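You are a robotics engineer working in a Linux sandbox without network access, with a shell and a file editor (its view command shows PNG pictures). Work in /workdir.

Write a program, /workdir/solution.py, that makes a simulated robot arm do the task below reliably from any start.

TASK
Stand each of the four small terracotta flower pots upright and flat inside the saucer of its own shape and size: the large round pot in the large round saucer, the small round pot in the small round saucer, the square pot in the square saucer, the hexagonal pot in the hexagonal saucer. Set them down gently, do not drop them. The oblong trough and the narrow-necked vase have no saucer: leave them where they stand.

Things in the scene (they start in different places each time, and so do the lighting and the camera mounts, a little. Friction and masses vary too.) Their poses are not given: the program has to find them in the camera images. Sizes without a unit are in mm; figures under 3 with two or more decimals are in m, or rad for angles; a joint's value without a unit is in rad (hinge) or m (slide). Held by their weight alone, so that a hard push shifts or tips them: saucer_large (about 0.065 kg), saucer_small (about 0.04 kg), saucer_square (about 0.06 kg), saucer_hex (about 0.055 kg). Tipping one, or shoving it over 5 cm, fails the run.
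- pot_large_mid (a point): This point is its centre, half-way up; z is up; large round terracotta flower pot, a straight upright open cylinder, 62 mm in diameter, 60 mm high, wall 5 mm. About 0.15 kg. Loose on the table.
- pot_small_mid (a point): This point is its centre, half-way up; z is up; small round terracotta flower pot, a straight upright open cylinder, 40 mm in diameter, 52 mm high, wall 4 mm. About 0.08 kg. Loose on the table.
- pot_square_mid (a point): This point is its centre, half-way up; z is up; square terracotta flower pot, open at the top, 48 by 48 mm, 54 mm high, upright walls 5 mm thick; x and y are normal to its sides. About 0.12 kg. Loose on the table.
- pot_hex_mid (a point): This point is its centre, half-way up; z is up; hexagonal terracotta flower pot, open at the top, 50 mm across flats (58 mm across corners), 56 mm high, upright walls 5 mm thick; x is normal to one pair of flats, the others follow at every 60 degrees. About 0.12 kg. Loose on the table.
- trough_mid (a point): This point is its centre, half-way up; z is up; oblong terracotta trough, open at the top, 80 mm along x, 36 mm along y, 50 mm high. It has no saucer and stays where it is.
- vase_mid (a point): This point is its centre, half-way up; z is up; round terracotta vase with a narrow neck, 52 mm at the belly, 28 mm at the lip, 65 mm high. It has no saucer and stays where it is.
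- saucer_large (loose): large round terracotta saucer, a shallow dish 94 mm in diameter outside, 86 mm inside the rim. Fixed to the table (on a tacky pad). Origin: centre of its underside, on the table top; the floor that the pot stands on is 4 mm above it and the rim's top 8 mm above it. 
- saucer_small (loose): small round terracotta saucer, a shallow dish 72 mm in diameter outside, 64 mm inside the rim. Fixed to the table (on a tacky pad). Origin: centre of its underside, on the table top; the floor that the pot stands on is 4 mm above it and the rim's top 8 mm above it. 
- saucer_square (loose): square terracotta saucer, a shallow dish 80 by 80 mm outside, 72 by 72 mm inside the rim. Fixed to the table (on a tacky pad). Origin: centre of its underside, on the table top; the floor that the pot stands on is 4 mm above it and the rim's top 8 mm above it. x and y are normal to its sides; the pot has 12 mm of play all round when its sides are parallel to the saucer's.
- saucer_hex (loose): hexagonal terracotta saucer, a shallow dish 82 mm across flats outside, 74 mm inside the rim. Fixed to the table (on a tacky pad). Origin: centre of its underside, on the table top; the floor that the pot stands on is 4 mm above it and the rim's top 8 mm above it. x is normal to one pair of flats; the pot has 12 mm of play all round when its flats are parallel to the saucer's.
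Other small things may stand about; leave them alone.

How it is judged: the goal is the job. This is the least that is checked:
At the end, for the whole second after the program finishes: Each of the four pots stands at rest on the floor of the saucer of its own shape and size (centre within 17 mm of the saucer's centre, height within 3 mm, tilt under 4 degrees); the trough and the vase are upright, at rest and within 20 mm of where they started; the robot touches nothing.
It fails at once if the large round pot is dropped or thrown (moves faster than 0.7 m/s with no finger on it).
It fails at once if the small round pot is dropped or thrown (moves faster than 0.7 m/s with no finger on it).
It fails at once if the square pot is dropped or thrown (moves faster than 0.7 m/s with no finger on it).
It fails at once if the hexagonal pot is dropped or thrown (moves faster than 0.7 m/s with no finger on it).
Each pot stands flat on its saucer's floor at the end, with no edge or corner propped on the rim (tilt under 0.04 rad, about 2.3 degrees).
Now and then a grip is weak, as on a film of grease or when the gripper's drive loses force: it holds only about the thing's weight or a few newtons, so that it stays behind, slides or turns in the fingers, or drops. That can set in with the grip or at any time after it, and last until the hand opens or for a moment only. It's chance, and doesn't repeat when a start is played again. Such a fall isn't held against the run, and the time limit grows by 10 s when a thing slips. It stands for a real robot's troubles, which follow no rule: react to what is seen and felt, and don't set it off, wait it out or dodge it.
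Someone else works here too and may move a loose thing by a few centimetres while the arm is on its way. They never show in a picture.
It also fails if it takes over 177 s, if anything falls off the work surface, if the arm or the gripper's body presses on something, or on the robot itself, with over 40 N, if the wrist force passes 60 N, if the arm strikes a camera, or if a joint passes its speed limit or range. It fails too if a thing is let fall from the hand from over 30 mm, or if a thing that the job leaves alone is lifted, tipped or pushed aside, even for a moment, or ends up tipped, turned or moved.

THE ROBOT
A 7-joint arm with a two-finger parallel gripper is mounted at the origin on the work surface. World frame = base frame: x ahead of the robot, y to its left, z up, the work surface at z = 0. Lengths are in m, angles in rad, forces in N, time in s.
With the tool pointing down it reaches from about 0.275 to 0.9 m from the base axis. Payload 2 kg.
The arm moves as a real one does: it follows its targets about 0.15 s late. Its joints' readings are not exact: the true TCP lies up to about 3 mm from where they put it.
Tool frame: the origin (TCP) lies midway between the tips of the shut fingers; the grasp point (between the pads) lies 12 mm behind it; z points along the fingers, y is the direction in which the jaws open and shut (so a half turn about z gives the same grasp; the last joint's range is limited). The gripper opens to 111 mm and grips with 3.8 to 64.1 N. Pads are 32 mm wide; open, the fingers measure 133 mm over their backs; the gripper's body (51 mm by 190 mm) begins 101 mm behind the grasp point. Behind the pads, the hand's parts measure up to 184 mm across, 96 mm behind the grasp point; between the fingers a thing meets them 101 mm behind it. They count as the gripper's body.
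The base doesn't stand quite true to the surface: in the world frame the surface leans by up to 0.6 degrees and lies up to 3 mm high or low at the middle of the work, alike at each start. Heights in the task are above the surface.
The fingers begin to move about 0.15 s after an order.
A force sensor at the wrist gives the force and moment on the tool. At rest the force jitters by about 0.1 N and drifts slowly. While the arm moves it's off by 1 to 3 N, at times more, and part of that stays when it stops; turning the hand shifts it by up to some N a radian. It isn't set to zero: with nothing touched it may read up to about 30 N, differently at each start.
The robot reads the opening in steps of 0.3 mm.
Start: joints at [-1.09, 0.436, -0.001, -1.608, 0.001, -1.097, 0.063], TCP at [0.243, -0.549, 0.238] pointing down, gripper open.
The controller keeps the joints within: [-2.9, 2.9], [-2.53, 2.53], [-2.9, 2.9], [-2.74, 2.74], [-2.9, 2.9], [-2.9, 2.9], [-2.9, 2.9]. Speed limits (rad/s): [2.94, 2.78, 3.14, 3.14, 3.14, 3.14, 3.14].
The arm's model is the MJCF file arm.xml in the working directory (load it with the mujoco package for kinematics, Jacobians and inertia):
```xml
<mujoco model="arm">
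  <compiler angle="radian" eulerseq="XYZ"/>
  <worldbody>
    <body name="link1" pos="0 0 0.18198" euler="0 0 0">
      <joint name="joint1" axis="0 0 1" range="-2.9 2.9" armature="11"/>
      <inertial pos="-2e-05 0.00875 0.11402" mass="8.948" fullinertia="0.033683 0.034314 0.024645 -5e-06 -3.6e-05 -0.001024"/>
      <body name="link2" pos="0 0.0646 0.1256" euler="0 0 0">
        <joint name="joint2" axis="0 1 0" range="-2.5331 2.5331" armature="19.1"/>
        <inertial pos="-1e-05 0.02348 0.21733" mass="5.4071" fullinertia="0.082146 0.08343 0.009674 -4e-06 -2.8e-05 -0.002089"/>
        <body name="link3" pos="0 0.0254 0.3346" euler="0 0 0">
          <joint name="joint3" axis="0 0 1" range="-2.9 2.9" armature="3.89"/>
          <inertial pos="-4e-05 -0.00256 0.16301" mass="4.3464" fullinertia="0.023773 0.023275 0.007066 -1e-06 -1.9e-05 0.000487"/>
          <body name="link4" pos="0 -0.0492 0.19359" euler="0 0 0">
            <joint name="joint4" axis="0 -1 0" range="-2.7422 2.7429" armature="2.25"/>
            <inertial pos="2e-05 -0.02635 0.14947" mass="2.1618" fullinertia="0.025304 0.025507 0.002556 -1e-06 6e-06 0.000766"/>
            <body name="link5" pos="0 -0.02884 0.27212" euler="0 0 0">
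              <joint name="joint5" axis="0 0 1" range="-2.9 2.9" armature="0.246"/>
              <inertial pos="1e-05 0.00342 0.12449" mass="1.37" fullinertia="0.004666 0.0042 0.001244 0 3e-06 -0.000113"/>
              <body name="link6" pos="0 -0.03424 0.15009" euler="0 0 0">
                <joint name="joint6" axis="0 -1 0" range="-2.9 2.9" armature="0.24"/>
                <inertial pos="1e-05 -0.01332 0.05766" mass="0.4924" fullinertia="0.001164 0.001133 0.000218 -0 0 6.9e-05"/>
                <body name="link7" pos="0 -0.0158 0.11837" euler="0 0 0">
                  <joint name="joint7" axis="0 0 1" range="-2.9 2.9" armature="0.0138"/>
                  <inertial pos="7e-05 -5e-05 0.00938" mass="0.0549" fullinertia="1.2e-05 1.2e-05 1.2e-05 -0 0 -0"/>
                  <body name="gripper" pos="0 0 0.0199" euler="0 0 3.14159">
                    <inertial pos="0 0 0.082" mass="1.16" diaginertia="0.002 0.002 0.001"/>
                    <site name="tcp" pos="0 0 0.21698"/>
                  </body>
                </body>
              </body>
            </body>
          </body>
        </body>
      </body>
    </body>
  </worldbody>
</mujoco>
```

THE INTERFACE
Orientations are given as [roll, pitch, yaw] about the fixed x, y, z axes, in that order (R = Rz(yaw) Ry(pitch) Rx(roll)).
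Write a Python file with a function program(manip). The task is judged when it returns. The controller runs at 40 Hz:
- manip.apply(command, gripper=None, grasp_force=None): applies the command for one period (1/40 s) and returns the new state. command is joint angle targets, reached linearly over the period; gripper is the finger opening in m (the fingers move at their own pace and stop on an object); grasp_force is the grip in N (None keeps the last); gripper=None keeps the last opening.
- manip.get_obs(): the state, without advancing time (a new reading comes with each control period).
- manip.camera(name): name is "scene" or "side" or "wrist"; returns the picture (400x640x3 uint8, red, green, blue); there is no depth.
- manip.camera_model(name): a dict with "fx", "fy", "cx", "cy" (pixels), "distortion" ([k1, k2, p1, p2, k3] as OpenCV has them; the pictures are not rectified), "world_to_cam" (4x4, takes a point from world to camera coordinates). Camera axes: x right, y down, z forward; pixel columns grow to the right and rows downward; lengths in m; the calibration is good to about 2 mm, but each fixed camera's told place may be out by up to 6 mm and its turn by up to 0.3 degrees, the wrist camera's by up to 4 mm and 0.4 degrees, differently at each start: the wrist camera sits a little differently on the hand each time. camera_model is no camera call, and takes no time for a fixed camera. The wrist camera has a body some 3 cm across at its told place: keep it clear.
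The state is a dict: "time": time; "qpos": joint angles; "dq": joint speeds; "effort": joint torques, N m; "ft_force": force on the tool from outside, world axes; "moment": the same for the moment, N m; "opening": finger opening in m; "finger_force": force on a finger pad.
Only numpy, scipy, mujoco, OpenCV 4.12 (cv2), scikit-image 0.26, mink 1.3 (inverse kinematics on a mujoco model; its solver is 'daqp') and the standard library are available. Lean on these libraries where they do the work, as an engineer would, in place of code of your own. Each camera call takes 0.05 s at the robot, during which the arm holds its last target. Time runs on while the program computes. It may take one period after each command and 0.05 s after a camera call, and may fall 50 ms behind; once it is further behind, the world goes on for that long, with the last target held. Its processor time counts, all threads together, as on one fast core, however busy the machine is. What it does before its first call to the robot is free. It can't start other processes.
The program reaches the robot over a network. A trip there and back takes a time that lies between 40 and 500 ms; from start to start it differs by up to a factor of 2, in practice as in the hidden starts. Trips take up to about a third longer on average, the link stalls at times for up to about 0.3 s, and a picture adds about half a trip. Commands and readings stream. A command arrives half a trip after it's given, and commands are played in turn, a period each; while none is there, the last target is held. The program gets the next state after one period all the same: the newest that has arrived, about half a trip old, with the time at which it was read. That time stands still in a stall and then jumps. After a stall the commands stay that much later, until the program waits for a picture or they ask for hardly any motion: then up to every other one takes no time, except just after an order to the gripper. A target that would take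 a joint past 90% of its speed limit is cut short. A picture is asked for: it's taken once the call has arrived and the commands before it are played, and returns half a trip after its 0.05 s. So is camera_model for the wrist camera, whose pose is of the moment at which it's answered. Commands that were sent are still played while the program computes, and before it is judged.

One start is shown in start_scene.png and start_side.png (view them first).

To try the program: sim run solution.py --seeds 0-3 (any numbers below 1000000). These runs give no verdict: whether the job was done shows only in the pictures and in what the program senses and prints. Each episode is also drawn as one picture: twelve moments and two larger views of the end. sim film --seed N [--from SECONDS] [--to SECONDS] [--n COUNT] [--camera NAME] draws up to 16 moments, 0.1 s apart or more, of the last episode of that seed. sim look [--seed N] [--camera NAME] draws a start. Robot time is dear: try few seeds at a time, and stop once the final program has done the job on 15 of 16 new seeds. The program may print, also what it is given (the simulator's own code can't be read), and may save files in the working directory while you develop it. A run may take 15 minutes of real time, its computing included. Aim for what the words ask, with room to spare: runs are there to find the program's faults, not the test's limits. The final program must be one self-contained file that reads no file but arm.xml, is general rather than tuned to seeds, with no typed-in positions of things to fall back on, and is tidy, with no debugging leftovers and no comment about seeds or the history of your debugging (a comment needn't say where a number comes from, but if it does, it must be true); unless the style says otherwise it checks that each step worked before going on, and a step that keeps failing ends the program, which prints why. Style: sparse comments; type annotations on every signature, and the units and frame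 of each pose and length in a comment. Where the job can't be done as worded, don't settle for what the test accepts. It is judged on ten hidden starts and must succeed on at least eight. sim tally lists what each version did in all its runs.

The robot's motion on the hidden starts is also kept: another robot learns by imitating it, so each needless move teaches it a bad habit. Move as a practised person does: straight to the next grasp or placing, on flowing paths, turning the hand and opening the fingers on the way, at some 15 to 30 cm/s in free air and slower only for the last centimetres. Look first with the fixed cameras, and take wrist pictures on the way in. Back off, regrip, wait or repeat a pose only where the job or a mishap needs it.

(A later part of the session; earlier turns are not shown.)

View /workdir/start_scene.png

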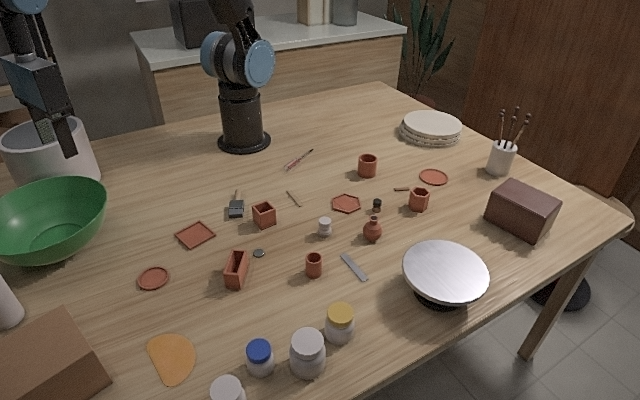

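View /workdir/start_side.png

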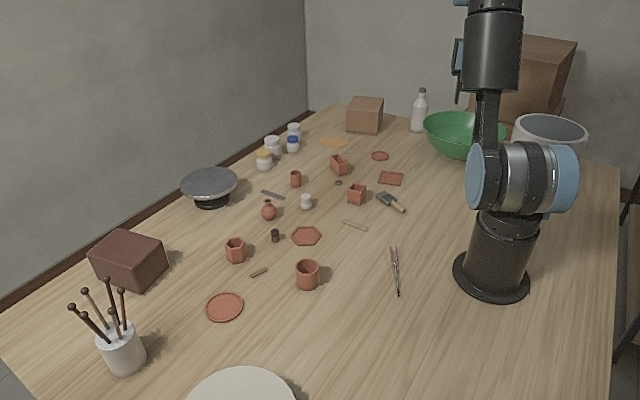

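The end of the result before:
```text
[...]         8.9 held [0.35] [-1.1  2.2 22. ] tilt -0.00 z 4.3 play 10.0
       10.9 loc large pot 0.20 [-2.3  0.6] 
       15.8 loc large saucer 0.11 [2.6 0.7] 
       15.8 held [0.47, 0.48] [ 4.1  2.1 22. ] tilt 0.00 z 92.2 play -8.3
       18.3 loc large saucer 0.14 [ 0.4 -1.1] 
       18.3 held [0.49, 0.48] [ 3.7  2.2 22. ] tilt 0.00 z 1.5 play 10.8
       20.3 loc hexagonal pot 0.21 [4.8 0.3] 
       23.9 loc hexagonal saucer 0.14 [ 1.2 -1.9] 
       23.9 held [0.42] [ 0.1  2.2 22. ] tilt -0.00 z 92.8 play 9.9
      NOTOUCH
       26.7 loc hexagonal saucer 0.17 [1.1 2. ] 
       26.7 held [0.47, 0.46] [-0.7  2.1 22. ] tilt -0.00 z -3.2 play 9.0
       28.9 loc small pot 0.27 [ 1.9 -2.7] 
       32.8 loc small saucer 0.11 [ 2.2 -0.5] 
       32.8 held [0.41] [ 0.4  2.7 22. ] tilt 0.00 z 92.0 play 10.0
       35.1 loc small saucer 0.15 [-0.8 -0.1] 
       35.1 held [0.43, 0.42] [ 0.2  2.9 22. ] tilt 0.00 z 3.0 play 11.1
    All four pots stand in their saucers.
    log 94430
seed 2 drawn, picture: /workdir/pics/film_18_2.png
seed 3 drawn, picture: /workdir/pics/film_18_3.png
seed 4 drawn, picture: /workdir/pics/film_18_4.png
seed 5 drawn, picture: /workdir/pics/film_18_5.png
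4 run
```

```bash
cd /workdir; python dev/w.py 64053 dev/o.png; python dev/t.py 64053 27.8 40 5; echo; python dev/t.py 67091 12 14.3 2; echo; python dev/t.py 46276 24.3 26.5 3; echo;  python dev/t.py 94430 24.7 26.5 2; echo; python dev/t.py 46276 19.2 21.2 2
```

View /workdir/dev/o.png

View /workdir/pics/film_18_4.png

```text
27.925 [554.2 448.6  27.9] 22.0 [1.3 0.3 0.6] None 74.0 0.0
28.050 [554.2 448.6  22.9] 22.0 [ 0.9  0.1 -0.6] None 74.0 0.0
28.175 [554.6 449.   22.4] 22.0 [ 0.7 -0.   0.1] None 74.0 0.0
28.300 [554.8 449.1  22.4] 22.0 [ 0.9 -0.3  0. ] None 58.3 0.0
28.425 [554.8 449.2  22.4] 22.0 [ 1.3 -0.3  1.2] None 39.4 18.0
28.550 [554.8 449.2  22.4] 23.4 [ 1.2 -0.3  1.3] None 39.4 18.0
28.675 [554.8 449.2  22.4] 31.8 [ 1.2 -0.2  1.8] None 39.4 18.0
28.800 [554.1 448.8  22.9] 50.2 [ 1.4  0.1 -2. ] None 39.4 18.0
28.925 [552.4 447.5  30.7] 74.3 [ 1.   0.9 -1.8] None 39.4 18.0
29.050 [553.4 448.5  50.9] 96.3 [ 0.6  0.2 -0.6] None 39.4 18.0
29.175 [554.6 449.5  76.7] 109.7 [1.7 1.2 0. ] None 39.4 18.0
29.300 [555.4 445.9  98.3] 113.7 [ 0.  -1.3  0.7] None 39.4 18.0
29.425 [559.1 430.  110.5] 114.0 [2.3 2.8 0.7] None 39.4 18.0
29.550 [564.1 400.1 113.4] 114.0 [ 1.3 -0.5 -1.1] None 39.4 18.0
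29.675 [571.  366.4 113.6] 114.0 [ 3.3  0.2 -0.9] None 39.4 18.0
29.800 [577.9 333.  113.8] 114.0 [ 3.2 -1.9 -0.8] None 39.4 18.0
29.925 [584.6 299.9 113.8] 114.0 [ 1.7 -0.3 -0.4] None 39.4 18.0
30.050 [591.3 266.9 113.9] 114.0 [ 1.6 -0.4  0.2] None 39.4 18.0
30.175 [598.  233.9 113.9] 114.0 [ 1.3 -0.9 -0.6] None 39.4 18.0
30.300 [604.7 200.9 113.9] 114.0 [ 0.7  0.9 -1. ] None 39.4 18.0
30.425 [611.3 167.9 113.9] 114.0 [ 1.2  0.1 -3.2] None 39.4 18.0
30.550 [618.  134.9 113.9] 114.0 [-0.6 -0.5 -1.6] None 39.4 18.0
30.675 [624.4 101.8 114. ] 114.0 [-0.2  0.2 -0.5] None 39.4 18.0
30.800 [631.3  68.9 114.8] 114.0 [ 1.7 -0.7  2.6] None 39.4 18.0
30.925 [638.1  35.9 115. ] 114.0 [ 0.7 -0.4 -0.2] None 39.4 18.0
31.050 [644.8   2.9 114.9] 114.0 [ 0.8  0.9 -0.6] None 39.4 18.0
31.175 [651.4 -29.9 114.9] 114.0 [ 0.4 -0.2  1. ] None 39.4 18.0
31.300 [657.3 -59.7 114.7] 114.0 [ 0.6 -1.8  0.5] None 39.4 18.0
31.700 [663.9 -84.7 114.1] 114.0 [ 0.3 -0.2 -0.7] None 39.4 18.0
31.825 [664.2 -84.3 114.3] 112.6 [ 0.5 -0.3 -0.8] None 39.4 18.0
31.950 [664.4 -84.3 114.3] 106.6 [ 0.2 -0.5 -1.1] None 39.4 18.0
32.075 [668.  -85.5 112.3] 95.7 [ 0.5 -0.2 -0.6] None 39.4 18.0
32.200 [673.7 -90.8 104.9] 83.9 [ 0.5  0.5 -0.6] None 39.4 18.0
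32.325 [680.9 -97.8  95.4] 73.1 [ 1.5 -0.8 -0.3] None 39.4 18.0
32.450 [ 685.  -102.3   84.5] 63.5 [ 0.2  0.1 -2.3] None 39.4 18.0
32.575 [ 686.4 -103.6   73.3] 56.9 [-0.  -0.9 -1.2] None 39.4 18.0
32.700 [ 686.5 -103.8   63.1] 53.8 [ 0.9 -0.5 -0.3] None 39.7 5.9
32.825 [ 686.3 -104.    56.4] 52.4 [ 0.3  0.2 -0.9] None 39.7 6.0
32.950 [ 686.5 -104.4   53.8] 51.2 [-0.  -0.7 -1.1] None 39.7 6.0
33.075 [ 686.8 -104.7   52.9] 49.9 [ 0.2 -0.4 -0.8] None 39.7 6.0
33.200 [ 686.8 -104.7   51.7] 48.7 [ 0.6 -0.3 -0.9] None 39.7 6.0
33.325 [ 686.7 -104.7   50.2] 47.4 [ 0.8 -0.2 -0.6] None 39.7 6.0
33.450 [ 686.6 -104.7   48.7] 46.2 [ 0.5 -0.5 -0.8] None 39.7 6.0
33.575 [ 686.5 -104.7   47.4] 44.9 [ 0.4 -0.1 -1. ] None 39.7 6.0
33.700 [ 686.5 -104.7   46.1] 43.7 [ 0.8 -0.4 -0.3] None 39.7 6.0
33.825 [ 686.5 -104.7   44.9] 42.4 [ 0.8  0.  -0.9] None 39.7 6.0
33.950 [ 686.5 -104.7   43.6] 41.2 [ 0.6 -0.5 -0.8] None 39.7 6.0
34.075 [ 686.5 -104.7   42.4] 39.9 [ 0.6 -0.3 -1.2] None 39.7 6.0
34.200 [ 686.5 -104.7   41.4] 38.7 [ 0.7 -0.4 -0.8] None 39.7 6.0
34.325 [ 686.6 -104.7   40.2] 37.4 [ 0.6 -0.5 -0.9] None 39.7 6.0
34.450 [ 686.5 -104.7   38.9] 36.2 [ 0.5 -0.5 -1.5] None 39.7 6.0
34.575 [ 686.5 -104.7   37.7] 34.9 [ 0.8 -0.3 -0.4] None 39.7 6.0
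34.700 [ 686.5 -104.7   36.4] 33.7 [ 0.5 -0.4 -0.6] None 39.7 6.0
34.825 [ 686.5 -104.7   35.2] 32.4 [ 0.1  0.3 -1.3] None 39.7 6.0
34.950 [ 686.5 -104.7   33.9] 31.2 [ 0.6 -0.2 -1. ] None 39.7 6.0
35.075 [ 686.5 -104.7   32.7] 30.0 [ 0.7 -0.3 -0.8] None 39.7 6.0
35.200 [ 686.5 -104.7   31.4] 28.9 [ 0.4 -0.5 -0.6] None 39.7 6.0
35.325 [ 686.5 -104.7   30.2] 28.4 [ 0.5 -0.5 -0.7] None 39.7 6.0
35.783 [ 687.6 -105.1   29.5] 30.0 [ 1.6 -0.8  5.6] 0.0 39.7 6.0
35.908 [ 687.5 -105.1   29.5] 32.1 [ 1.8 -0.9  5.8] None 39.7 6.0
36.033 [ 687.5 -105.    29.5] 39.5 [ 2.3 -0.6  5.1] None 39.7 6.0
36.158 [ 685.2 -104.9   30.8] 51.7 [ 0.4 -0.4 -1.8] None 39.7 6.0
36.283 [ 684.4 -104.8   38.2] 61.8 [ 0.8  0.1 -0.4] None 39.7 6.0
36.408 [ 687.3 -105.1   51.7] 65.0 [0.8 0.2 0.2] None 39.7 6.0
36.533 [ 689.7 -106.1   62.1] 61.8 [ 0.4 -0.2 -0.1] None 39.7 6.0
36.658 [ 689.9 -106.3   66.3] 56.7 [-0.2 -0.2  0.3] None 39.7 6.0
36.783 [ 688.6 -105.6   64.4] 53.4 [ 0.3  0.2 -0.4] None 39.7 6.0
36.908 [ 688.1 -104.8   59.7] 51.8 [ 0.3  0.1 -1.1] None 39.7 6.0
37.033 [ 689.4 -104.6   56.1] 50.6 [ 0.8  0.2 -1.4] None 39.7 6.0
37.158 [ 689.7 -104.4   52.9] 49.3 [ 0.3 -0.2 -1.5] None 39.7 6.0
37.283 [ 689.4 -104.    51. ] 48.1 [-0.2 -0.  -1.3] None 39.7 6.0
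37.408 [ 689.3 -103.8   49.7] 46.8 [ 0.5  0.2 -0.8] None 39.7 6.0
37.533 [ 689.2 -103.7   48.3] 45.6 [ 0.6 -0.1 -0.9] None 39.7 6.0
37.658 [ 689.1 -103.7   46.9] 44.3 [ 0.6  0.2 -1. ] None 39.7 6.0
37.783 [ 689.1 -103.6   45.6] 43.1 [ 0.7 -0.2 -0.8] None 39.7 6.0
37.908 [ 689.1 -103.6   44.3] 41.8 [ 0.2 -0.6 -1.3] None 39.7 6.0
38.033 [ 689.1 -103.5   43. ] 40.6 [ 0.3 -0.1 -1.4] None 39.7 6.0
38.158 [ 689.1 -103.5   41.8] 39.3 [ 0.2 -0.3 -0.9] None 39.7 6.0
38.283 [ 689.1 -103.4   40.5] 38.1 [ 0.3 -0.5 -0.7] None 39.7 6.0
38.408 [ 689.1 -103.4   39.3] 36.9 [ 0.6 -0.4 -0.7] None 39.7 6.0
38.533 [ 689.1 -103.3   38. ] 35.6 [ 0.2 -0.3 -0.6] None 39.7 6.0
38.658 [ 689.1 -103.2   36.8] 34.4 [ 0.5 -0.2 -1. ] None 39.7 6.0
38.783 [ 689.1 -103.3   35.5] 33.1 [ 0.4 -0.  -1.4] None 39.7 6.0
38.908 [ 689.1 -103.6   34.3] 31.9 [-0.1 -0.3 -1.3] None 39.7 6.0
39.033 [ 689.6 -103.7   33.4] 33.5 [-0.7 -0.7  3.9] None 39.7 6.0
39.442 [ 690.1 -103.8   33.1] 33.5 [ 1.6 -1.1  5.1] None 39.4 18.0
39.567 [ 689.9 -103.8   33.1] 33.5 [ 2.5 -0.8  4.4] None 39.4 18.0
39.692 [ 688.1 -104.    32.4] 33.6 [ 0.6 -0.3  0.4] None 61.4 0.0
39.817 [ 688.2 -104.    32.5] 37.1 [0.4 0.1 0.1] None 73.1 0.0
39.942 [ 688.2 -104.    33.2] 49.5 [ 0.6  0.1 -0. ] None 74.0 0.0

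12.025 [ 617.5 -273.9   35.6] 22.5 [ 0.  -0.4 -1. ] None 84.1 0.0
12.075 [ 617.4 -273.9   31.2] 22.1 [-0.2 -0.7 -1.1] None 84.1 0.0
12.125 [ 617.3 -273.8   27.5] 22.0 [ 0.1  0.1 -0.2] None 84.1 0.0
12.175 [ 617.3 -273.8   24.9] 22.0 [-0.3 -0.1 -0.3] 0.0 84.1 0.0
12.225 [ 617.4 -273.9   23.3] 22.0 [-0.7 -0.1 -0.2] None 84.1 0.0
12.275 [ 617.5 -273.9   22.5] 22.0 [-0.4 -0.  -0.1] None 84.1 0.0
12.325 [ 617.8 -274.    22.3] 22.0 [-0.2 -0.  -0.3] None 84.1 0.0
12.375 [ 618.  -274.1   22.3] 22.0 [-0.4  0.1 -0.2] None 84.1 0.0
12.425 [ 618.  -274.2   22.4] 22.0 [-0.2 -0.2 -0.2] None 82.8 0.0
12.475 [ 618.  -274.3   22.4] 22.0 [-0.4 -0.3 -0.2] None 74.0 0.0
12.525 [ 618.  -274.3   22.4] 22.0 [-0.4 -0.2 -0.1] None 61.7 0.0
12.575 [ 618.1 -274.3   22.4] 22.0 [ 0.4 -1.5 -0.9] None 50.1 18.5
12.625 [ 618.  -274.4   22.3] 22.0 [-0.1 -0.3  0.1] None 50.1 18.0
12.675 [ 618.1 -274.4   22.3] 22.2 [0.  0.  0.5] None 50.1 18.0
12.725 [ 618.1 -274.4   22.3] 22.8 [-0.1 -0.1  0.4] None 50.1 18.0
12.775 [ 618.1 -274.4   22.3] 24.3 [ 0.1 -0.3  0.2] None 50.1 10.1
12.825 [ 618.1 -274.4   22.3] 27.2 [ 0.  -0.2  0.1] None 50.1 5.5
12.875 [ 618.1 -274.4   22.3] 31.8 [-0.  -0.2  0.1] None 50.1 5.1
12.925 [ 618.1 -274.4   22.3] 38.1 [ 0.  -0.3 -0. ] None 50.1 5.0
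12.975 [ 617.7 -274.2   22.6] 45.9 [ 0.5  0.  -1.2] None 50.1 5.0
13.025 [ 616.8 -273.9   23.7] 54.8 [ 0.4 -0.3 -1.2] None 50.1 5.0
13.075 [ 615.8 -273.5   26.4] 64.5 [-0.4 -1.  -1.3] None 50.1 5.0
13.125 [ 615.5 -273.4   31.1] 74.3 [-0.9 -0.9 -1.2] None 50.1 5.0
13.175 [ 615.7 -273.5   37.9] 83.8 [-0.   0.5 -2.3] None 50.1 5.0
13.225 [ 616.3 -273.7   46.4] 92.4 [-1.5  0.1 -1.5] None 50.1 5.0
13.275 [ 617.  -273.9   56.1] 99.8 [-0.5 -1.8 -1.4] None 49.8 4.6
13.325 [ 617.7 -274.2   66.4] 106.0 [-0.6 -1.1  1.3] 0.084 23.3 0.0
13.375 [ 618.1 -274.    76.6] 109.9 [ 1.3 -1.7  2.4] None 8.2 0.0
13.425 [ 618.2 -273.2   86.2] 110.7 [-0.5 -1.5  1.4] None 2.8 0.0
13.475 [ 617.7 -271.2   94.5] 110.6 [ 0.6 -0.6  0. ] None 0.9 0.0
13.525 [ 617.2 -268.1  101.8] 110.2 [-0.1 -1.3 -1.5] None 0.3 0.0
13.575 [ 616.7 -264.5  107.5] 109.1 [-1.2 -0.1 -1.3] None 1.6 0.0
13.625 [ 616.3 -261.6  111.1] 107.2 [-0.3 -0.5  0. ] None 10.4 0.0
13.675 [ 616.1 -260.   112.5] 104.5 [-0.4  0.4  0.6] None 22.7 0.0
13.725 [ 615.7 -259.5  112.3] 101.3 [-0.6  0.3 -0.3] None 36.5 0.0
13.775 [ 615.3 -259.6  111.1] 98.2 [-0.3 -0.   0.8] None 50.7 0.0
13.825 [ 614.6 -260.2  109.1] 95.5 [ 0.  -0.4  0.4] None 65.2 0.0
13.875 [ 614.3 -261.5  106.3] 93.6 [-1.  -0.8  0.1] None 77.2 0.0
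13.925 [ 614.6 -263.5  103.2] 92.5 [-0.4  0.2 -0.6] None 81.6 0.0
13.975 [ 614.9 -265.6   99.9] 92.1 [-0.9  0.5 -0.4] None 83.2 0.0
14.242 [ 615.5 -270.7   91. ] 92.0 [-0.3  0.  -0.3] None 84.1 0.0
14.292 [ 615.8 -270.8   91. ] 91.8 [-0.1  0.2 -0.3] None 84.1 0.0

24.317 [ 631.5 -278.1   57. ] 31.3 [-0.  -0.6 -0. ] None 96.1 0.0
24.392 [ 631.8 -278.2   48.8] 26.2 [ 0.   0.1 -0.1] None 96.1 0.0
24.467 [ 631.2 -278.    41.7] 23.3 [ 0.1 -0.4  0.9] None 96.1 0.0
24.542 [ 631.4 -278.    35.7] 22.2 [ 0.2 -0.7  1.2] None 96.1 0.0
24.617 [ 631.6 -278.1   30. ] 22.0 [ 0.4  0.2 -0.8] None 96.1 0.0
24.692 [ 631.3 -278.    25.6] 22.0 [-0.2 -0.6 -0.9] None 96.1 0.0
24.767 [ 631.2 -277.9   23. ] 22.0 [-0.   0.5 -0.6] None 96.1 0.0
24.842 [ 631.3 -278.    22.2] 22.0 [-0.2  0.5  0. ] None 96.1 0.0
24.917 [ 631.5 -278.3   22.2] 22.0 [-0.   0.1  0. ] None 92.6 0.0
24.992 [ 631.5 -278.4   22.2] 22.0 [-0.   0.3  0.3] None 75.9 0.0
25.067 [ 631.6 -278.4   22.2] 22.0 [-0.   1.2  1. ] None 60.2 18.0
25.142 [ 631.6 -278.4   22.2] 22.1 [0.  0.1 0.5] 0.0 60.2 18.0
25.217 [ 631.6 -278.4   22.2] 22.8 [0.  0.2 0.5] None 60.2 18.0
25.292 [ 631.6 -278.4   22.2] 25.6 [-0.   0.   0.2] None 60.5 5.3
25.367 [ 631.6 -278.4   22.2] 31.8 [-0.1 -0.   0.3] None 60.5 4.7
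25.442 [ 631.6 -278.4   22.3] 41.8 [ 0.1 -0.3 -0.4] None 60.5 4.7
25.517 [ 630.7 -278.1   23.5] 54.8 [-0.2 -0.1 -0.7] None 60.5 4.6
25.592 [ 629.4 -277.6   27.9] 69.4 [-0.5  0.4 -0.8] None 60.5 4.6
25.667 [ 629.4 -277.6   36.7] 83.8 [ 0.2  0.4 -0.7] None 60.5 4.6
25.742 [ 630.3 -277.9   49.6] 96.3 [0.4 0.3 0.3] None 60.5 4.6
25.817 [ 631.3 -278.3   64.8] 105.6 [-0.6  0.6  0.2] None 48.8 0.0
25.892 [ 632.2 -278.1   80.1] 111.6 [ 0.5 -0.8 -0.6] None 12.3 0.0
25.967 [ 633.1 -275.9   93.7] 112.3 [-0.2 -1.7  0.3] 0.096 2.5 0.0
26.042 [ 634.4 -270.4  104. ] 111.9 [-1.2  0.4  1. ] None 0.6 0.0
26.117 [ 635.9 -263.4  110.6] 110.1 [-0.4 -0.4  1.5] None 3.8 0.0
26.192 [ 636.9 -259.2  113. ] 106.3 [-0.   0.9  0.5] None 20.5 0.0
26.267 [ 636.7 -258.4  112.7] 101.2 [-0.4 -0.1  0.4] None 41.3 0.0
26.342 [ 635.9 -259.7  111.1] 96.5 [-0.2  0.9  0.1] None 62.7 0.0
26.417 [ 635.5 -263.   108. ] 93.3 [0.6 1.  0.6] None 84.4 0.0
26.492 [ 634.7 -267.2  103.3] 92.1 [0.2 0.7 0.8] None 93.6 0.0

24.742 [501.1 122.5  57.2] 39.7 [ 0.1 -1.  -2.9] None 50.1 18.0
24.792 [501.4 122.5  53.4] 36.7 [-0.1 -0.3 -2. ] None 50.1 18.0
24.842 [501.7 122.6  49.7] 34.3 [ 0.1 -1.6 -1.6] 0.0 50.1 18.0
24.892 [501.9 122.6  46. ] 32.6 [-0.4 -0.7 -0.5] None 50.1 18.0
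24.942 [501.9 122.6  42.5] 31.4 [ 0.1 -1.  -1.1] None 50.1 6.0
24.992 [501.8 122.6  39.1] 30.6 [-0.3 -0.8 -1.4] None 50.1 6.0
25.042 [501.7 122.5  36.3] 30.0 [-0.4 -0.8 -1.8] None 50.1 6.0
25.092 [501.6 122.5  34. ] 29.5 [ 0.4 -0.9 -1.7] None 50.1 6.0
25.142 [501.5 122.4  32.3] 29.0 [-0.  -1.6 -0.1] None 50.1 6.0
25.192 [501.7 122.4  31.3] 28.5 [ 0.1 -1.1  0.5] None 50.1 6.0
25.242 [501.8 122.4  30.7] 28.0 [-0.7 -0.6  0.6] None 50.1 6.0
25.292 [502.  122.5  30.3] 27.5 [-0.8 -0.5  0.4] None 50.1 6.0
25.342 [502.1 122.5  29.9] 27.0 [-0.7 -0.4  0.7] None 50.1 6.0
25.392 [502.2 122.5  29.5] 26.5 [-1.  -0.3  0.7] None 50.1 6.0
25.442 [502.2 122.5  29. ] 26.0 [-0.6 -0.5  0.5] None 50.1 6.0
25.492 [502.2 122.5  28.4] 25.5 [-0.4 -0.6  0.8] None 50.1 6.0
25.542 [502.2 122.5  27.8] 25.0 [-0.7 -0.5  0.7] None 50.1 6.0
25.592 [502.1 122.5  27.2] 24.5 [-0.5 -0.7  0.4] None 50.1 6.0
25.642 [502.1 122.4  26.6] 24.0 [-0.1 -0.5  0.4] None 50.1 6.0
25.692 [502.  122.4  26. ] 23.5 [-0.1 -0.5  0.7] None 50.1 6.0
25.742 [502.  122.3  25.4] 23.0 [-0.5 -0.7  1. ] None 50.1 6.0
25.792 [501.9 122.3  24.9] 22.5 [-0.3 -1.1  0.7] None 50.1 6.0
25.842 [502.  122.3  24.4] 22.0 [-0.2 -1.   0.7] None 50.1 6.0
25.892 [502.  122.3  23.9] 21.5 [-0.5 -0.9  0.6] None 50.1 6.0
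25.942 [501.9 122.3  23.4] 21.0 [-0.6 -1.1  0.8] None 50.1 6.0
25.992 [502.  122.3  22.9] 20.5 [-0.1 -1.1  0.7] None 50.1 6.0
26.042 [502.  122.3  22.4] 20.1 [-0.2 -1.1  1. ] None 50.1 6.0
26.092 [501.9 122.3  21.9] 19.7 [-0.4 -1.1  0.8] None 50.1 6.0
26.142 [502.  122.3  21.4] 19.3 [-0.3 -1.1  0.9] None 50.1 6.0
26.192 [502.  122.3  20.9] 19.1 [-0.  -1.3  1. ] None 50.1 6.0
26.242 [501.9 122.3  20.4] 18.9 [ 0.2 -1.   0.5] None 50.1 6.0
26.292 [501.9 122.3  20. ] 18.8 [ 0.1 -1.4  0.6] None 50.1 6.0
26.342 [501.9 122.3  19.6] 18.8 [ 0.4 -1.4  0.7] None 50.1 6.0
26.392 [501.9 122.3  19.3] 18.8 [ 0.3 -1.5  0.5] None 50.1 6.0

19.208 [ 405.1 -292.3   65.6] 45.9 [-0.4  0.  -0.5] None 38.7 18.0
19.258 [ 405.  -292.5   60.9] 42.5 [-0.5 -0.7 -0.5] None 38.7 18.0
19.308 [ 405.1 -292.7   56.8] 39.6 [ 0.3 -0.1 -0.6] None 38.7 18.0
19.358 [ 405.4 -292.8   52.9] 37.3 [ 0.   0.3 -1. ] 0.0 38.7 18.0
19.408 [ 405.6 -293.    49.2] 35.6 [-0.   0.3 -1.5] None 38.7 18.0
19.458 [ 405.7 -293.    45.7] 34.5 [ 0.2  0.3 -1.2] None 39.1 6.0
19.508 [ 405.6 -293.    42.5] 33.7 [ 0.4 -0.4 -1.3] None 39.1 6.0
19.558 [ 405.5 -292.9   39.6] 33.1 [ 0.4  0.1 -1.2] None 39.1 6.0
19.608 [ 405.4 -292.8   37.3] 32.6 [ 0.  -0.5 -0.9] None 39.1 6.0
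19.658 [ 405.4 -292.8   35.7] 32.1 [ 0.3  0.2 -0.8] None 39.1 5.9
19.708 [ 405.4 -292.8   34.5] 31.6 [-0.1 -0.2 -0.5] None 39.1 6.0
19.758 [ 405.5 -292.9   33.8] 31.1 [ 0.1 -0.  -0.3] None 39.1 6.0
19.808 [ 405.7 -293.    33.4] 30.6 [ 0.1  0.2 -0.4] None 39.1 6.0
19.858 [ 405.8 -293.1   33. ] 30.1 [-0.1  0.  -0.5] None 39.1 6.0
19.908 [ 405.9 -293.1   32.6] 29.6 [-0.3  0.2 -0.7] None 39.1 6.0
19.958 [ 405.9 -293.1   32.1] 29.1 [ 0.1  0.5 -0.8] None 39.1 6.0
20.008 [ 405.9 -293.1   31.5] 28.6 [-0.  -0.2 -0.5] None 39.1 6.0
20.058 [ 405.8 -293.1   30.9] 28.1 [-0.   0.3 -0.4] None 39.1 6.0
20.108 [ 405.7 -293.    30.3] 27.6 [ 0.   0.3 -0.6] None 39.1 6.0
20.158 [ 405.7 -293.    29.7] 27.1 [ 0.1  0.2 -0.4] None 39.1 6.0
20.208 [ 405.7 -293.    29.2] 26.6 [0.1 0.8 0.5] None 39.1 6.0
20.258 [ 405.7 -293.    28.7] 26.1 [0.2 0.6 0.6] None 39.1 6.0
20.308 [ 405.7 -293.    28.2] 25.6 [0.3 0.3 0.8] None 39.1 6.0
20.358 [ 405.7 -293.    27.6] 25.1 [-0.2 -0.3  0.6] None 39.1 6.0
20.408 [ 405.7 -293.    27.1] 24.6 [-0.1 -0.2  0.6] None 39.1 6.0
20.458 [ 405.7 -293.    26.6] 24.1 [-0.2 -0.   0.9] None 39.1 6.0
20.508 [ 405.7 -293.    26.1] 23.6 [-0.5 -0.1  0.5] None 39.1 6.0
20.558 [ 405.7 -292.9   25.6] 23.1 [-0.  -0.2  0.7] None 39.1 6.0
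20.608 [ 405.7 -292.9   25.1] 22.6 [-0.   0.1  0.7] None 39.1 6.0
20.658 [ 405.6 -292.9   24.6] 22.1 [-0.   0.   0.9] None 39.1 6.0
20.708 [ 405.6 -292.9   24. ] 21.6 [0.3 0.1 0.5] None 39.1 6.0
20.758 [ 405.6 -292.9   23.5] 21.1 [-0.   0.   0.9] None 39.1 6.0
20.808 [ 405.6 -292.9   23. ] 20.6 [-0.4 -0.1  0.6] None 39.1 6.0
20.858 [ 405.6 -292.9   22.5] 20.1 [-0.3 -0.6  0.6] None 39.1 6.0
20.908 [ 405.6 -292.9   22. ] 19.6 [-0.4 -0.3  0.9] None 39.1 6.0
20.958 [ 405.7 -292.8   21.5] 19.1 [ 0.2 -0.5  0.8] None 39.1 6.0
21.008 [ 405.7 -292.8   21.1] 18.6 [0.3 2.3 9.6] None 39.1 6.0
```

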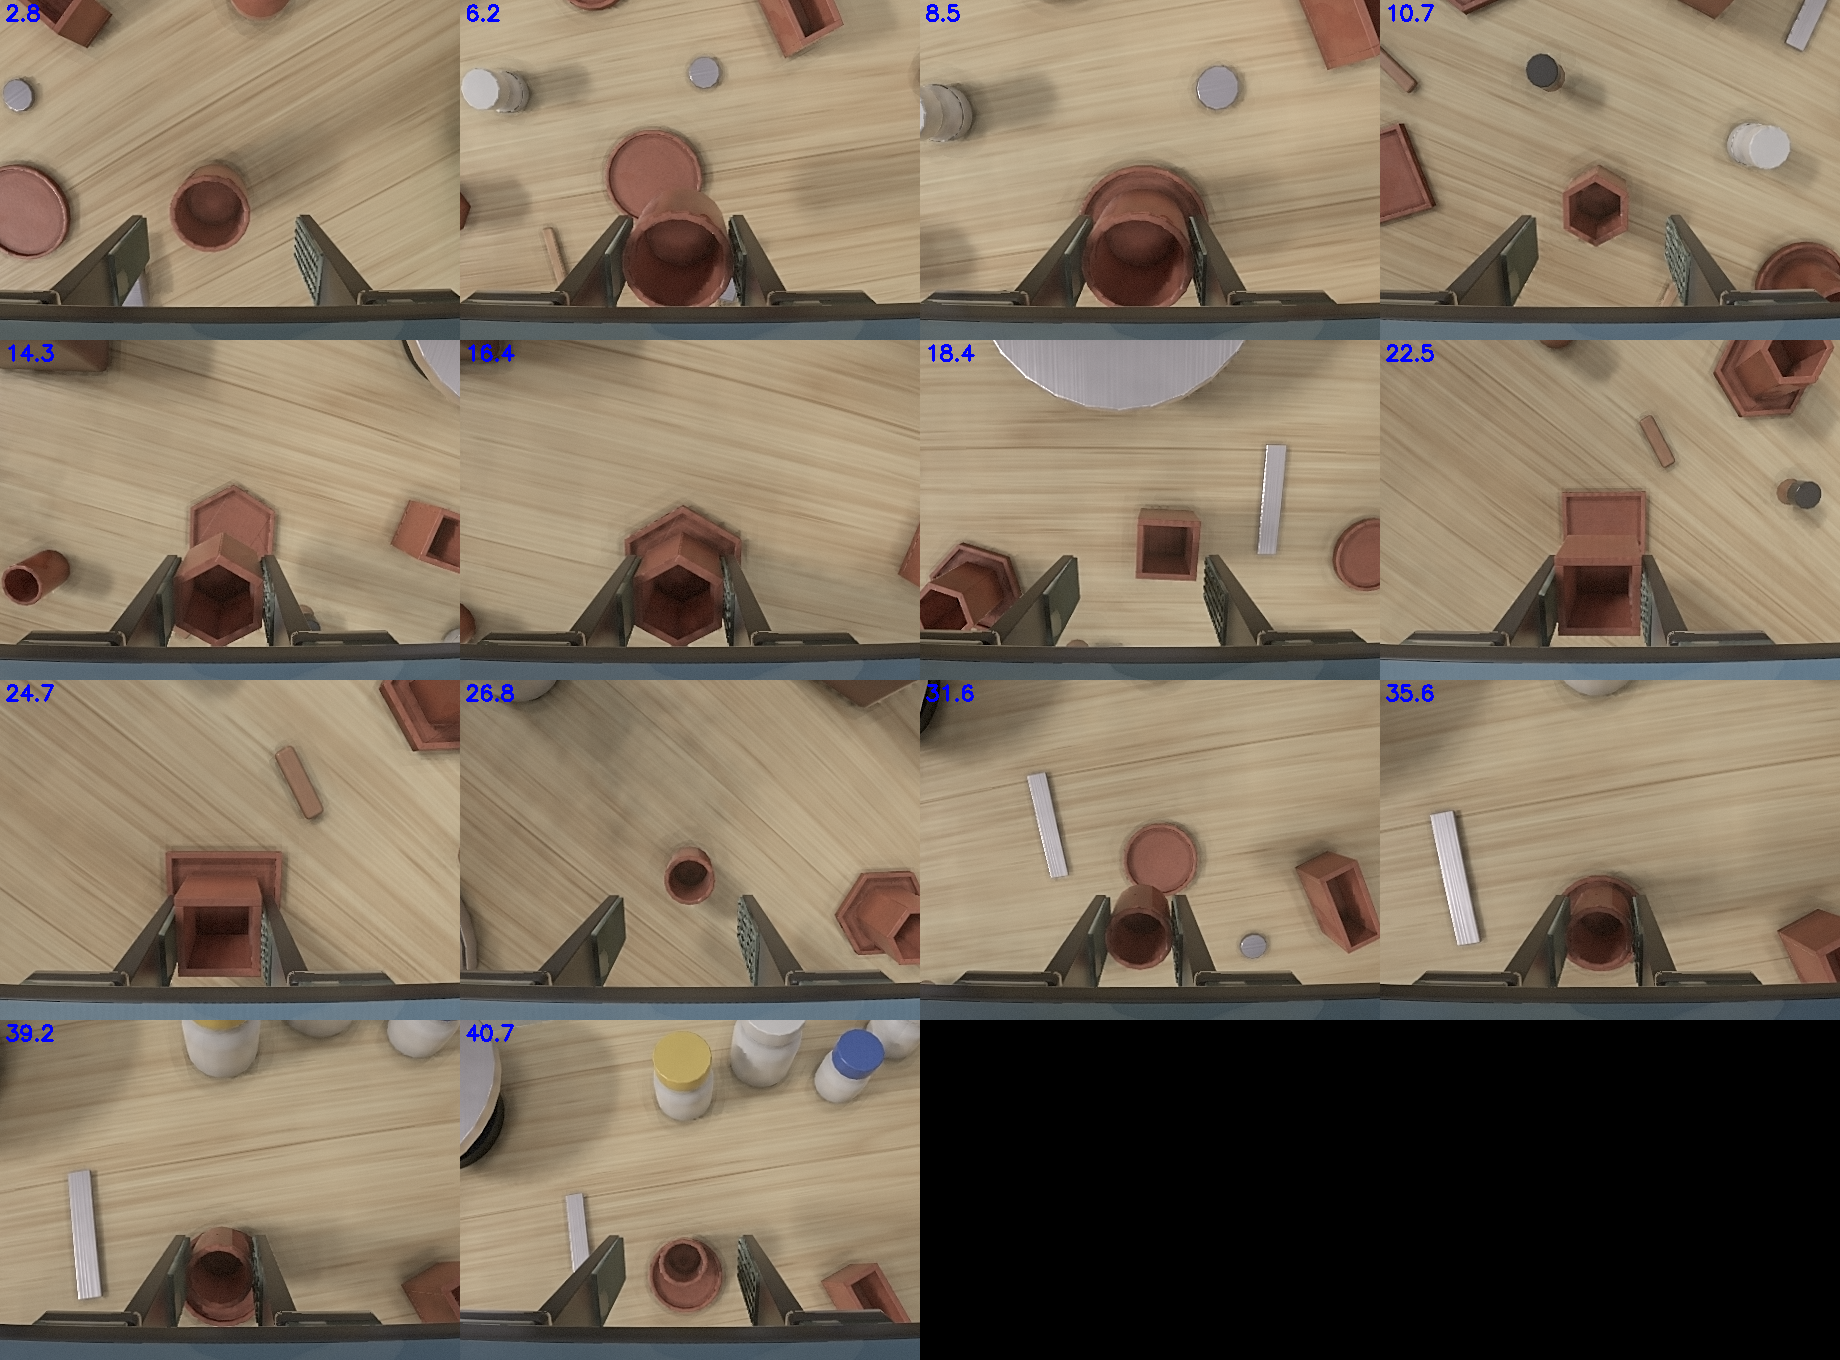

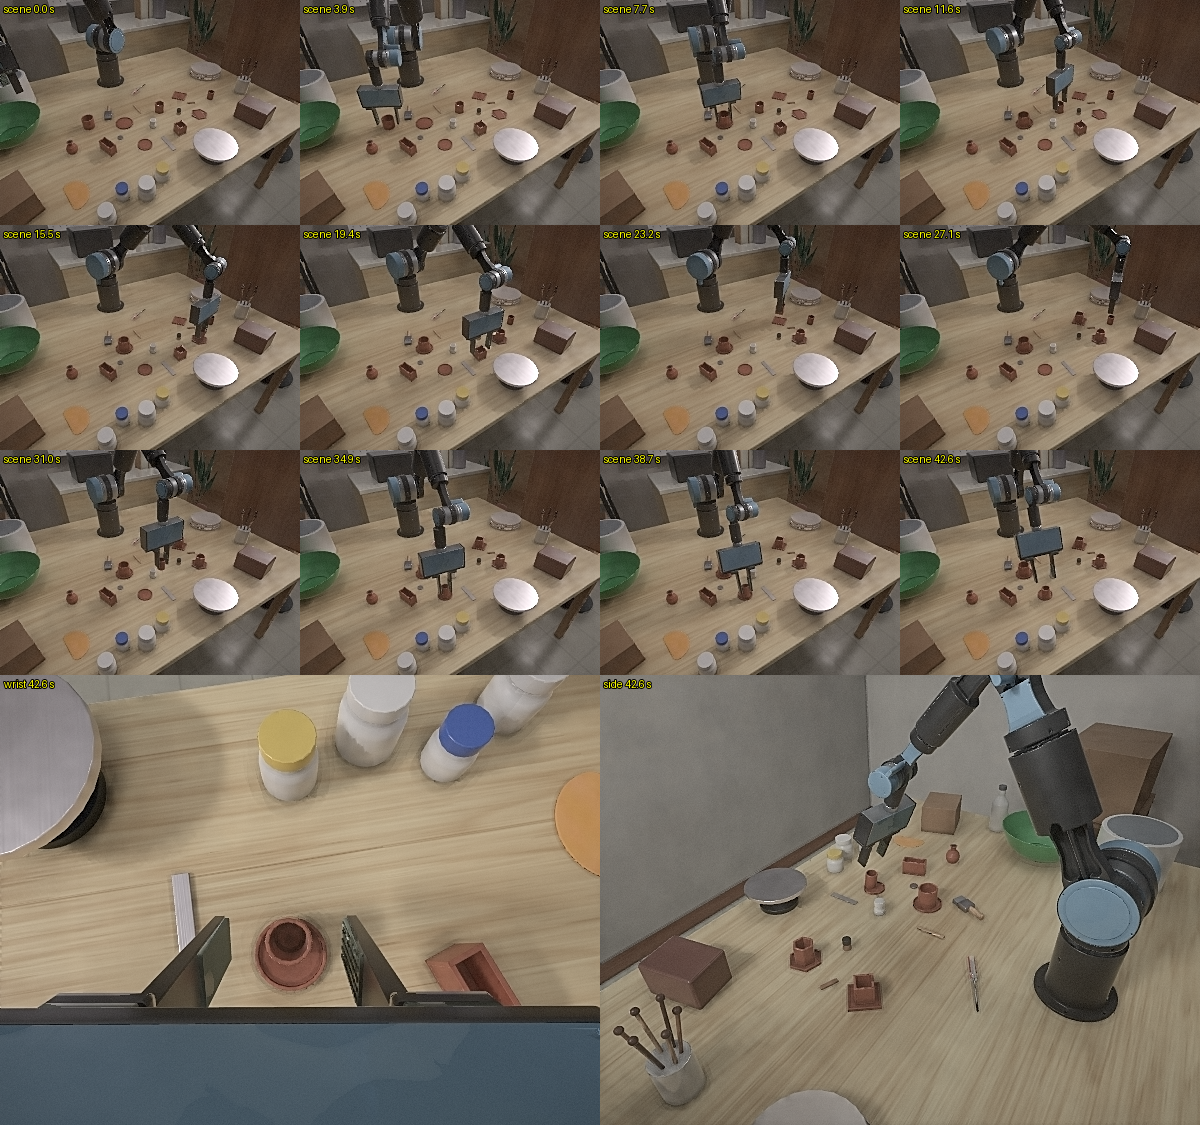

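```bash
cd /workdir; PYTHONPATH=dev python - <<'E'
from ed import *
between("    def slide(","    def hide",'''    def on_plane(self, pixel: Array, point: Array, normal: Array = UP) -> Array:
        """Where (m, world) the pixel's line of sight meets the plane through `point` (m, world)."""
        cam = np.linalg.inv(self.world_to_cam)
        ray = cam[:3, :3] @ np.linalg.solve(self.matrix, [*pixel, 1])
        return cam[:3, 3] + ray * ((point - cam[:3, 3]) @ normal) / (ray @ normal)

''')
rep("    moves = np.array([view.slide(site + shape.height / 2 * UP, shift[best]) for view, shift in zip(views, shifts)])\n",
"""    middle = site + shape.height / 2 * UP
    moves = [view.on_plane(view.project(middle) + shift[best], middle) for view, shift in zip(views, shifts)] - middle
""")
rep("        return misfit, pose_at(at_height(pose[:3, 3], near[2, 3]), yaw_of(pose))\n",
"""        top = shape.height * UP
        return misfit, pose_at(self.on_plane(self.project(pose[:3, 3] + top), near[:3, 3] + top) - top, yaw_of(pose))
""")
between("def displaced","def level_offsets","")
between("    def refine(","    def locate",'''    def fit(self, shape: Shape, poses: list[Array], offsets: Array) -> tuple[float, Array]:
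        """Least misfit near the upright `poses` under the offsets (m, world), and its pose.

        The height is free, to take up the camera's error, so trust only the top's line of sight.
        """
        costs = np.array([self.misfit(shape, pose, offsets, 3.0) for pose in poses])
        index, offset = np.unravel_index(costs.argmin(), costs.shape)
        point, yaw = poses[index][:3, 3] + offsets[offset], yaw_of(poses[index])

        def nudged(steps: Array) -> Array:
            return pose_at(point + 0.002 * steps[:3], yaw + 0.06 * steps[3:].sum())

        size = 4 if len(poses) > 1 else 3
        simplex = np.eye(size + 1, size, -1)
        best = optimize.minimize(lambda steps: self.misfit(shape, nudged(steps), np.zeros((1, 3)))[0],
                                 simplex[0], method="Nelder-Mead", bounds=[(-4, 4)] * size,
                                 options={"initial_simplex": simplex, "xatol": 0.2, "fatol": 0.01, "maxfev": 100})
        return float(best.fun), nudged(best.x)

''')
between("        start = self.scan(","        top = shape","        misfit, pose = self.fit(shape, [pose_at(near[:3, 3], yaw) for yaw in shape.yaws()], offsets[likely])\n")
between("    def inspect(","    def set_down",'''    def inspect(self, pot: Shape, slack: tuple[float, float]) -> Array:
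        """Locate the pot in the fingers and its saucer in one wrist picture; returns the pot's pose.

        A shift of the rim along tool x beyond the bounds `slack` (m) is read as a slide up or down the pads.
        """
        view = self.arm.look()
        self.check_grip(pot)
        hand = self.arm.pose()
        expected = hand @ self.held
        slides = np.vstack([level_offsets(0.006, 0.003) + z * UP for z in np.arange(-0.03, 0.019, 0.006)])
        _, seen = view.fit(pot, [expected], slides)
        view.hide(transform(seen, pot.corners))
        rim, pixel = transform(expected, pot.height * UP), view.project(transform(seen, pot.height * UP))
        across = hand[:3, 0]
        shift = np.clip((view.on_plane(pixel, rim) - rim) @ across, *slack)
        pose = pose_at(view.on_plane(pixel, rim + shift * across, across) - rim) @ expected
        self.held = np.linalg.inv(hand) @ pose
        self.slide = max(self.slide, self.held[2, 3] - GRASP_HEIGHT)
        self.find(view, SAUCER_OF[pot])
        return pose

''')
rep("        self.inspect(pot)\n","        self.inspect(pot, (-0.008, 0.0025))\n")
rep("pose = self.inspect(pot)\n","pose = self.inspect(pot, (-0.001, 0.001))\n")
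rep("FLOOR + 0.005 + (self.height_doubt if touched else 0)","FLOOR + (0.015 if touched else 0.005)")
rep("slow = goal + (self.height_doubt + 0.001) * UP","slow = goal + (self.height_doubt + min(self.slide, 0.005)) * UP")
rep("(self.height_doubt + 0.002) * UP","(self.height_doubt + 0.005) * UP")
rep("        self.height_doubt = 0.004 + 0.006 * gap(hand, self.things[SAUCER_OF[pot]])\n","        self.height_doubt = 0.005 + 0.005 * gap(hand, self.things[SAUCER_OF[pot]])\n        self.slide = 0.0\n")
rep("touchdown height may be\n","touchdown height may be\n        self.slide = 0.0  # m, how far the pot has been seen to slide down the pads\n")
rep("""            self.release(pot)
            return True
""","""            self.release(pot)
            if self.slide > 0.008:
                raise Mishap("it slid in the fingers, so it may have settled askew")
            return True
""")
rep("""        self.order, self.order_height = {"gripper": opening, "grasp_force": force}, above
""","""        self.order, self.order_height = {"gripper": opening, "grasp_force": force}, above
""")
rep('''        order, self.order = (self.order, {}) if pose[2, 3] > self.order_height else ({}, self.order)
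        self.state = self.manip.apply(self.commanded.q, **order)
''','''        order = {}
        if self.order != self.order_sent and pose[2, 3] > self.order_height:
            order = self.order_sent = self.order
        self.state = self.manip.apply(self.commanded.q, **order)
''')
rep("        self.order_height = 0.0","        self.order_sent = self.order\n        self.order_height = 0.0")
rep("(-0.1, 0.02), (-0.1","(-0.1, 0.023), (-0.1")
rep("        else:\n            legs = [(at_height","        else:\n            arm.set_jaws(0.0)\n            legs = [(at_height")
rep("""        self.arm.set_jaws(pot.width + JAW_ROOM)
        self.held = None
""","""        self.arm.set_jaws(pot.width + JAW_ROOM, LANDING_GRIP)
        self.held = None
""")
save()
s=open('dev/rec.py').read().replace('View.refine','View.fit').replace('def _i(s,pot)','def _i(s,pot,k)').replace('_ins(s,pot)','_ins(s,pot,k)').replace('tilt {s.held[0,2]:.2f} ','')
open('dev/rec.py','w').write(s)
E
cat solution.py dev/rec.py > dev/v.py; sim run dev/v.py --seeds 4-9
```

```text
seed 4: ran (36.76 s, 0.54 s of it while the program computed)
  peaks (forces smoothed over 0.04 s; joint_speed as a share of its limit): {'wrist_N': 12.29, 'joint_speed': 0.24}
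  printed:
        2.8 loc large pot 0.19 [ 5.2 -6.3] 
        6.2 loc large saucer 0.11 [ 4.5 -6. ] 
        6.2 held [0.5] [-0.7  0.9 22. ] z 92.8 play -24.1
        8.4 loc large saucer 0.16 [-0.9 -0.6] 
        8.4 held [0.57] [-0.8  1.1 22. ] z 2.6 play 10.8
       10.6 loc hexagonal pot 0.21 [ 6.4 -5.3] 
       14.2 loc hexagonal saucer 0.10 [ 6.7 -6.3] 
       14.2 held [0.39] [ 0.1  1.2 22. ] z 92.8 play 3.2
       16.3 loc hexagonal saucer 0.20 [-1.1 -1.2] 
       16.3 held [0.42] [-0.1  1.5 22. ] z 3.0 play 10.5
       18.4 loc square pot 0.22 [ 5.7 -9. ] 
       22.5 loc square saucer 0.13 [ 5.1 -6.2] 
       22.5 held [0.44] [ 1.   6.4 22. ] z 92.6 play 5.5
       24.6 loc square saucer 0.17 [ 1.8 -0.9] 
       24.6 held [0.42] [ 0.4  1.  22. ] z 3.4 play 4.7
       26.6 loc small pot 0.22 [ 8.6 -5.1] 
       31.4 loc small saucer 0.09 [ 5.1 -8.6] 
       31.4 held [0.35] [-0.5  1.6 22. ] z 91.8 play -12.3
       33.5 loc small saucer 0.17 [-1.3  1.2] 
       33.5 held [0.41] [-0.8  1.2 22. ] z 5.5 play 10.4
    All four pots stand in their saucers.
    log 64053
seed 5: ran (37.97 s, 0.31 s of it while the program computed)
  peaks (forces smoothed over 0.04 s; joint_speed as a share of its limit): {'wrist_N': 13.13, 'joint_speed': 0.23}
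  printed:
        3.3 loc square pot 0.17 [ 2.7 -3. ] 
        6.6 loc square saucer 0.12 [-0.4 -3.1] 
        6.6 held [0.42] [-1.6  4.7 22. ] z 93.1 play -27.3
        8.7 loc square saucer 0.18 [1.8 1.3] 
        8.7 held [0.35] [-1.8  2.2 22. ] z 4.7 play 10.3
       10.6 loc large pot 0.19 [-0.9  0. ] 
       15.5 loc large saucer 0.11 [3.3 1.1] 
       15.5 held [0.45] [ 2.1  2.1 22. ] z 92.1 play -9.9
       18.9 loc large saucer 0.15 [ 0.3 -0.8] 
       18.9 held [0.55] [ 1.1  2.6 13.2] z 0.6 play 11.2
       21.0 loc hexagonal pot 0.23 [5.  0.5] 
       24.5 loc hexagonal saucer 0.14 [ 1.  -1.7] 
       24.5 held [0.43] [ 0.4  2.1 22. ] z 92.8 play 9.7
       26.5 loc hexagonal saucer 0.17 [1.7 2. ] 
       26.5 held [0.44] [ 0.1  2.2 22. ] z 4.0 play 9.3
       28.7 loc small pot 0.28 [ 1.4 -3.1] 
       32.5 loc small saucer 0.11 [3.4 0.1] 
       32.5 held [0.38] [ 0.5  2.5 22. ] z 92.0 play 8.3
       34.7 loc small saucer 0.18 [-1.2 -0.7] 
       34.7 held [0.42] [ 0.4  2.8 22. ] z 2.7 play 10.4
    All four pots stand in their saucers.
    log 94430
seed 6: ran (40.35 s, 0.36 s of it while the program computed)
  peaks (forces smoothed over 0.04 s; joint_speed as a share of its limit): {'wrist_N': 11.78, 'joint_speed': 0.33}
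  printed:
        3.3 loc large pot 0.21 [-4.8  0.3] 
        6.7 loc large saucer 0.13 [-5.1 -0.5] 
        6.7 held [0.4] [-2.4  2.2 22. ] z 91.9 play -7.0
        8.8 loc large saucer 0.18 [-1.3  0.1] 
        8.8 held [0.44] [-2.5  2.  22. ] z 3.2 play 10.4
       11.4 loc hexagonal pot 0.17 [-5.2 -2.8] 
       16.4 loc hexagonal saucer 0.20 [-5.3  1.1] 
       16.4 held [0.41] [ 0.5  2.  22. ] z 92.3 play 7.4
       18.8 loc hexagonal saucer 0.18 [-1.2  1.5] 
       18.8 held [0.39] [-0.5  2.  20.7] z 5.7 play 10.2
       20.8 loc square pot 0.15 [-7.8  3.9] 
       24.5 loc square saucer 0.21 [-3.7 -0.6] 
       24.5 held [0.38] [ 1.6  1.1 22. ] z 93.3 play -40.2
       26.7 loc square saucer 0.20 [-1.  -3.2] 
       26.7 held [0.44] [ 1.2  0.5 22. ] z 2.4 play 7.7
       29.2 loc small pot 0.21 [-2.  -2.8] 
       35.1 loc small saucer 0.14 [-5.8  2.1] 
       35.1 held [0.35] [-1.1  2.8 22. ] z 91.9 play 4.2
       37.1 loc small saucer 0.20 [-1.1  2.9] 
       37.1 held [0.39] [-1.4  2.5 22. ] z 6.6 play 9.0
    All four pots stand in their saucers.
    log 83657
seed 7: ran (44.3 s, 0.36 s of it while the program computed)
  peaks (forces smoothed over 0.04 s; joint_speed as a share of its limit): {'wrist_N': 12.0, 'joint_speed': 0.24}
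  printed:
        2.8 loc large pot 0.22 [-0.8 -1.8] 
        6.9 loc large saucer 0.11 [-2.8 -3.4] 
        6.9 held [0.52] [-2.2 -1.9 22. ] z 92.0 play -19.7
        9.2 loc large saucer 0.17 [-1.4  0.1] 
        9.2 held [0.52] [-2.4 -0.1 22. ] z 2.5 play 9.8
       12.5 loc hexagonal pot 0.20 [-0.5 -5. ] 
       17.4 loc hexagonal saucer 0.12 [-3.1 -5.6] 
       17.4 held [0.4] [-1.3 -0.4 22. ] z 92.6 play 5.9
       19.4 loc hexagonal saucer 0.17 [1.5 1.6] 
       19.4 held [0.42] [-2.  -0.2 22. ] z 5.0 play 9.3
       21.5 loc small pot 0.23 [-1.5 -4.4] 
       25.7 loc small saucer 0.10 [-2.6 -3.2] 
       25.7 held [0.37] [-1.1  0.1 22. ] z 92.4 play -4.9
       27.8 loc small saucer 0.17 [-0.3  1.9] 
       27.8 held [0.4] [-1.3 -0.3 22. ] z 4.6 play 10.2
       31.4 loc square pot 0.22 [-1.6 -5.4] 
    square pot: it slipped out of the fingers
       34.5 loc square pot 0.22 [-0.3  0.1] 
       39.4 loc square saucer 0.20 [-3.3 -4.1] 
       39.4 held [0.36] [ 0.8 -0.3 22. ] z 92.1 play -21.1
       41.0 loc square saucer 0.25 [1.2 2.2] 
       41.0 held [0.42] [ 0.4 -0.7 22. ] z 10.1 play 10.0
    All four pots stand in their saucers.
    log 16508
seed 8: ran (36.51 s, 0.44 s of it while the program computed)
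  peaks (forces smoothed over 0.04 s; joint_speed as a share of its limit): {'wrist_N': 11.57, 'joint_speed': 0.28}; upsets: ['pot_large was moved 16 mm at 9.7 s']
  printed:
        2.9 loc hexagonal pot 0.18 [-5.3  7.7] 
        6.3 loc hexagonal saucer 0.18 [-6.5  7.5] 
        6.3 held [0.41] [-2.6 -0.7 22. ] z 93.0 play 3.7
        8.4 loc hexagonal saucer 0.17 [-0.5 -0.8] 
        8.4 held [0.44] [-3. -1. 22.] z 3.1 play 10.9
       10.5 loc large pot 0.24 [ 3.4 18.4] MOVED
       14.2 loc large saucer 0.12 [-10.2   5.1] 
       14.2 held [0.5] [-0.9 -0.  22. ] z 93.4 play 6.6
       16.2 loc large saucer 0.17 [1.4 0.5] 
       16.2 held [0.52] [-1.6 -0.4 22. ] z 3.7 play 10.3
       19.1 loc small pot 0.21 [-5.6  6.2] 
       22.5 loc small saucer 0.14 [-6.4  3.8] 
       22.5 held [0.42] [-1.1 -0.1 22. ] z 91.9 play 5.6
       24.6 loc small saucer 0.17 [-0.8  1.4] 
       24.6 held [0.41] [-1.8 -0.6 22. ] z 3.9 play 11.0
       27.1 loc square pot 0.19 [-8.5  7.6] 
       31.2 loc square saucer 0.16 [-10.7   2.8] 
       31.2 held [0.36] [-1.1 -0.9 22. ] z 93.3 play -28.7
       33.3 loc square saucer 0.15 [1.9 2.5] 
       33.3 held [0.4] [-1.6 -1.1 22. ] z 4.4 play 9.5
    All four pots stand in their saucers.
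    log 90694
seed 9: ran (43.4 s, 0.58 s of it while the program computed)
  peaks (forces smoothed over 0.04 s; joint_speed as a share of its limit): {'wrist_N': 11.32, 'joint_speed': 0.21}; upsets: ['pot_large was moved 22 mm at 6.6 s']
  printed:
        3.4 loc square pot 0.21 [  0.9 -16.2] 
        9.1 loc square saucer 0.12 [ 6.  -9.4] 
        9.1 held [0.47] [-3.2  2.6 22. ] z 92.3 play 2.6
       11.8 loc square saucer 0.15 [-0.4 -2.1] 
       11.8 held [0.51] [-4.   2.7 22. ] z 0.9 play 10.3
       13.9 loc hexagonal pot 0.25 [  7.9 -12.8] 
       18.9 loc hexagonal saucer 0.11 [ -0.  -16.3] 
       18.9 held [0.45] [-1.2  2.8 22. ] z 92.2 play -4.3
       21.1 loc hexagonal saucer 0.17 [0.7 1.6] 
       21.1 held [0.46] [-1.6  2.4 22. ] z 5.2 play 11.1
       23.2 loc large pot 0.25 [-21.4 -22.8] MOVED
       26.9 loc large saucer 0.11 [ -4.  -14.2] 
       26.9 held [0.44] [ 1.4  2.6 22. ] z 92.2 play -10.1
       29.6 loc large saucer 0.15 [1.4 1.9] 
       29.6 held [0.53] [ 0.4  2.1 17.6] z 2.7 play 10.4
       32.4 loc small pot 0.28 [  3.5 -15. ] 
       37.4 loc small saucer 0.13 [  6.2 -12.3] 
       37.4 held [0.43] [-0.7  3.4 22. ] z 92.0 play -1.4
       39.7 loc small saucer 0.16 [-1.  -0.3] 
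       39.7 held [0.46] [-1.5  3.6 22. ] z 3.5 play 11.2
    All four pots stand in their saucers.
    log 46931
seed 4 drawn, picture: /workdir/pics/film_24_4.png
seed 5 drawn, picture: /workdir/pics/film_24_5.png
seed 6 drawn, picture: /workdir/pics/film_24_6.png
seed 7 drawn, picture: /workdir/pics/film_24_7.png
seed 8 drawn, picture: /workdir/pics/film_24_8.png
seed 9 drawn, picture: /workdir/pics/film_24_9.png
6 run
```

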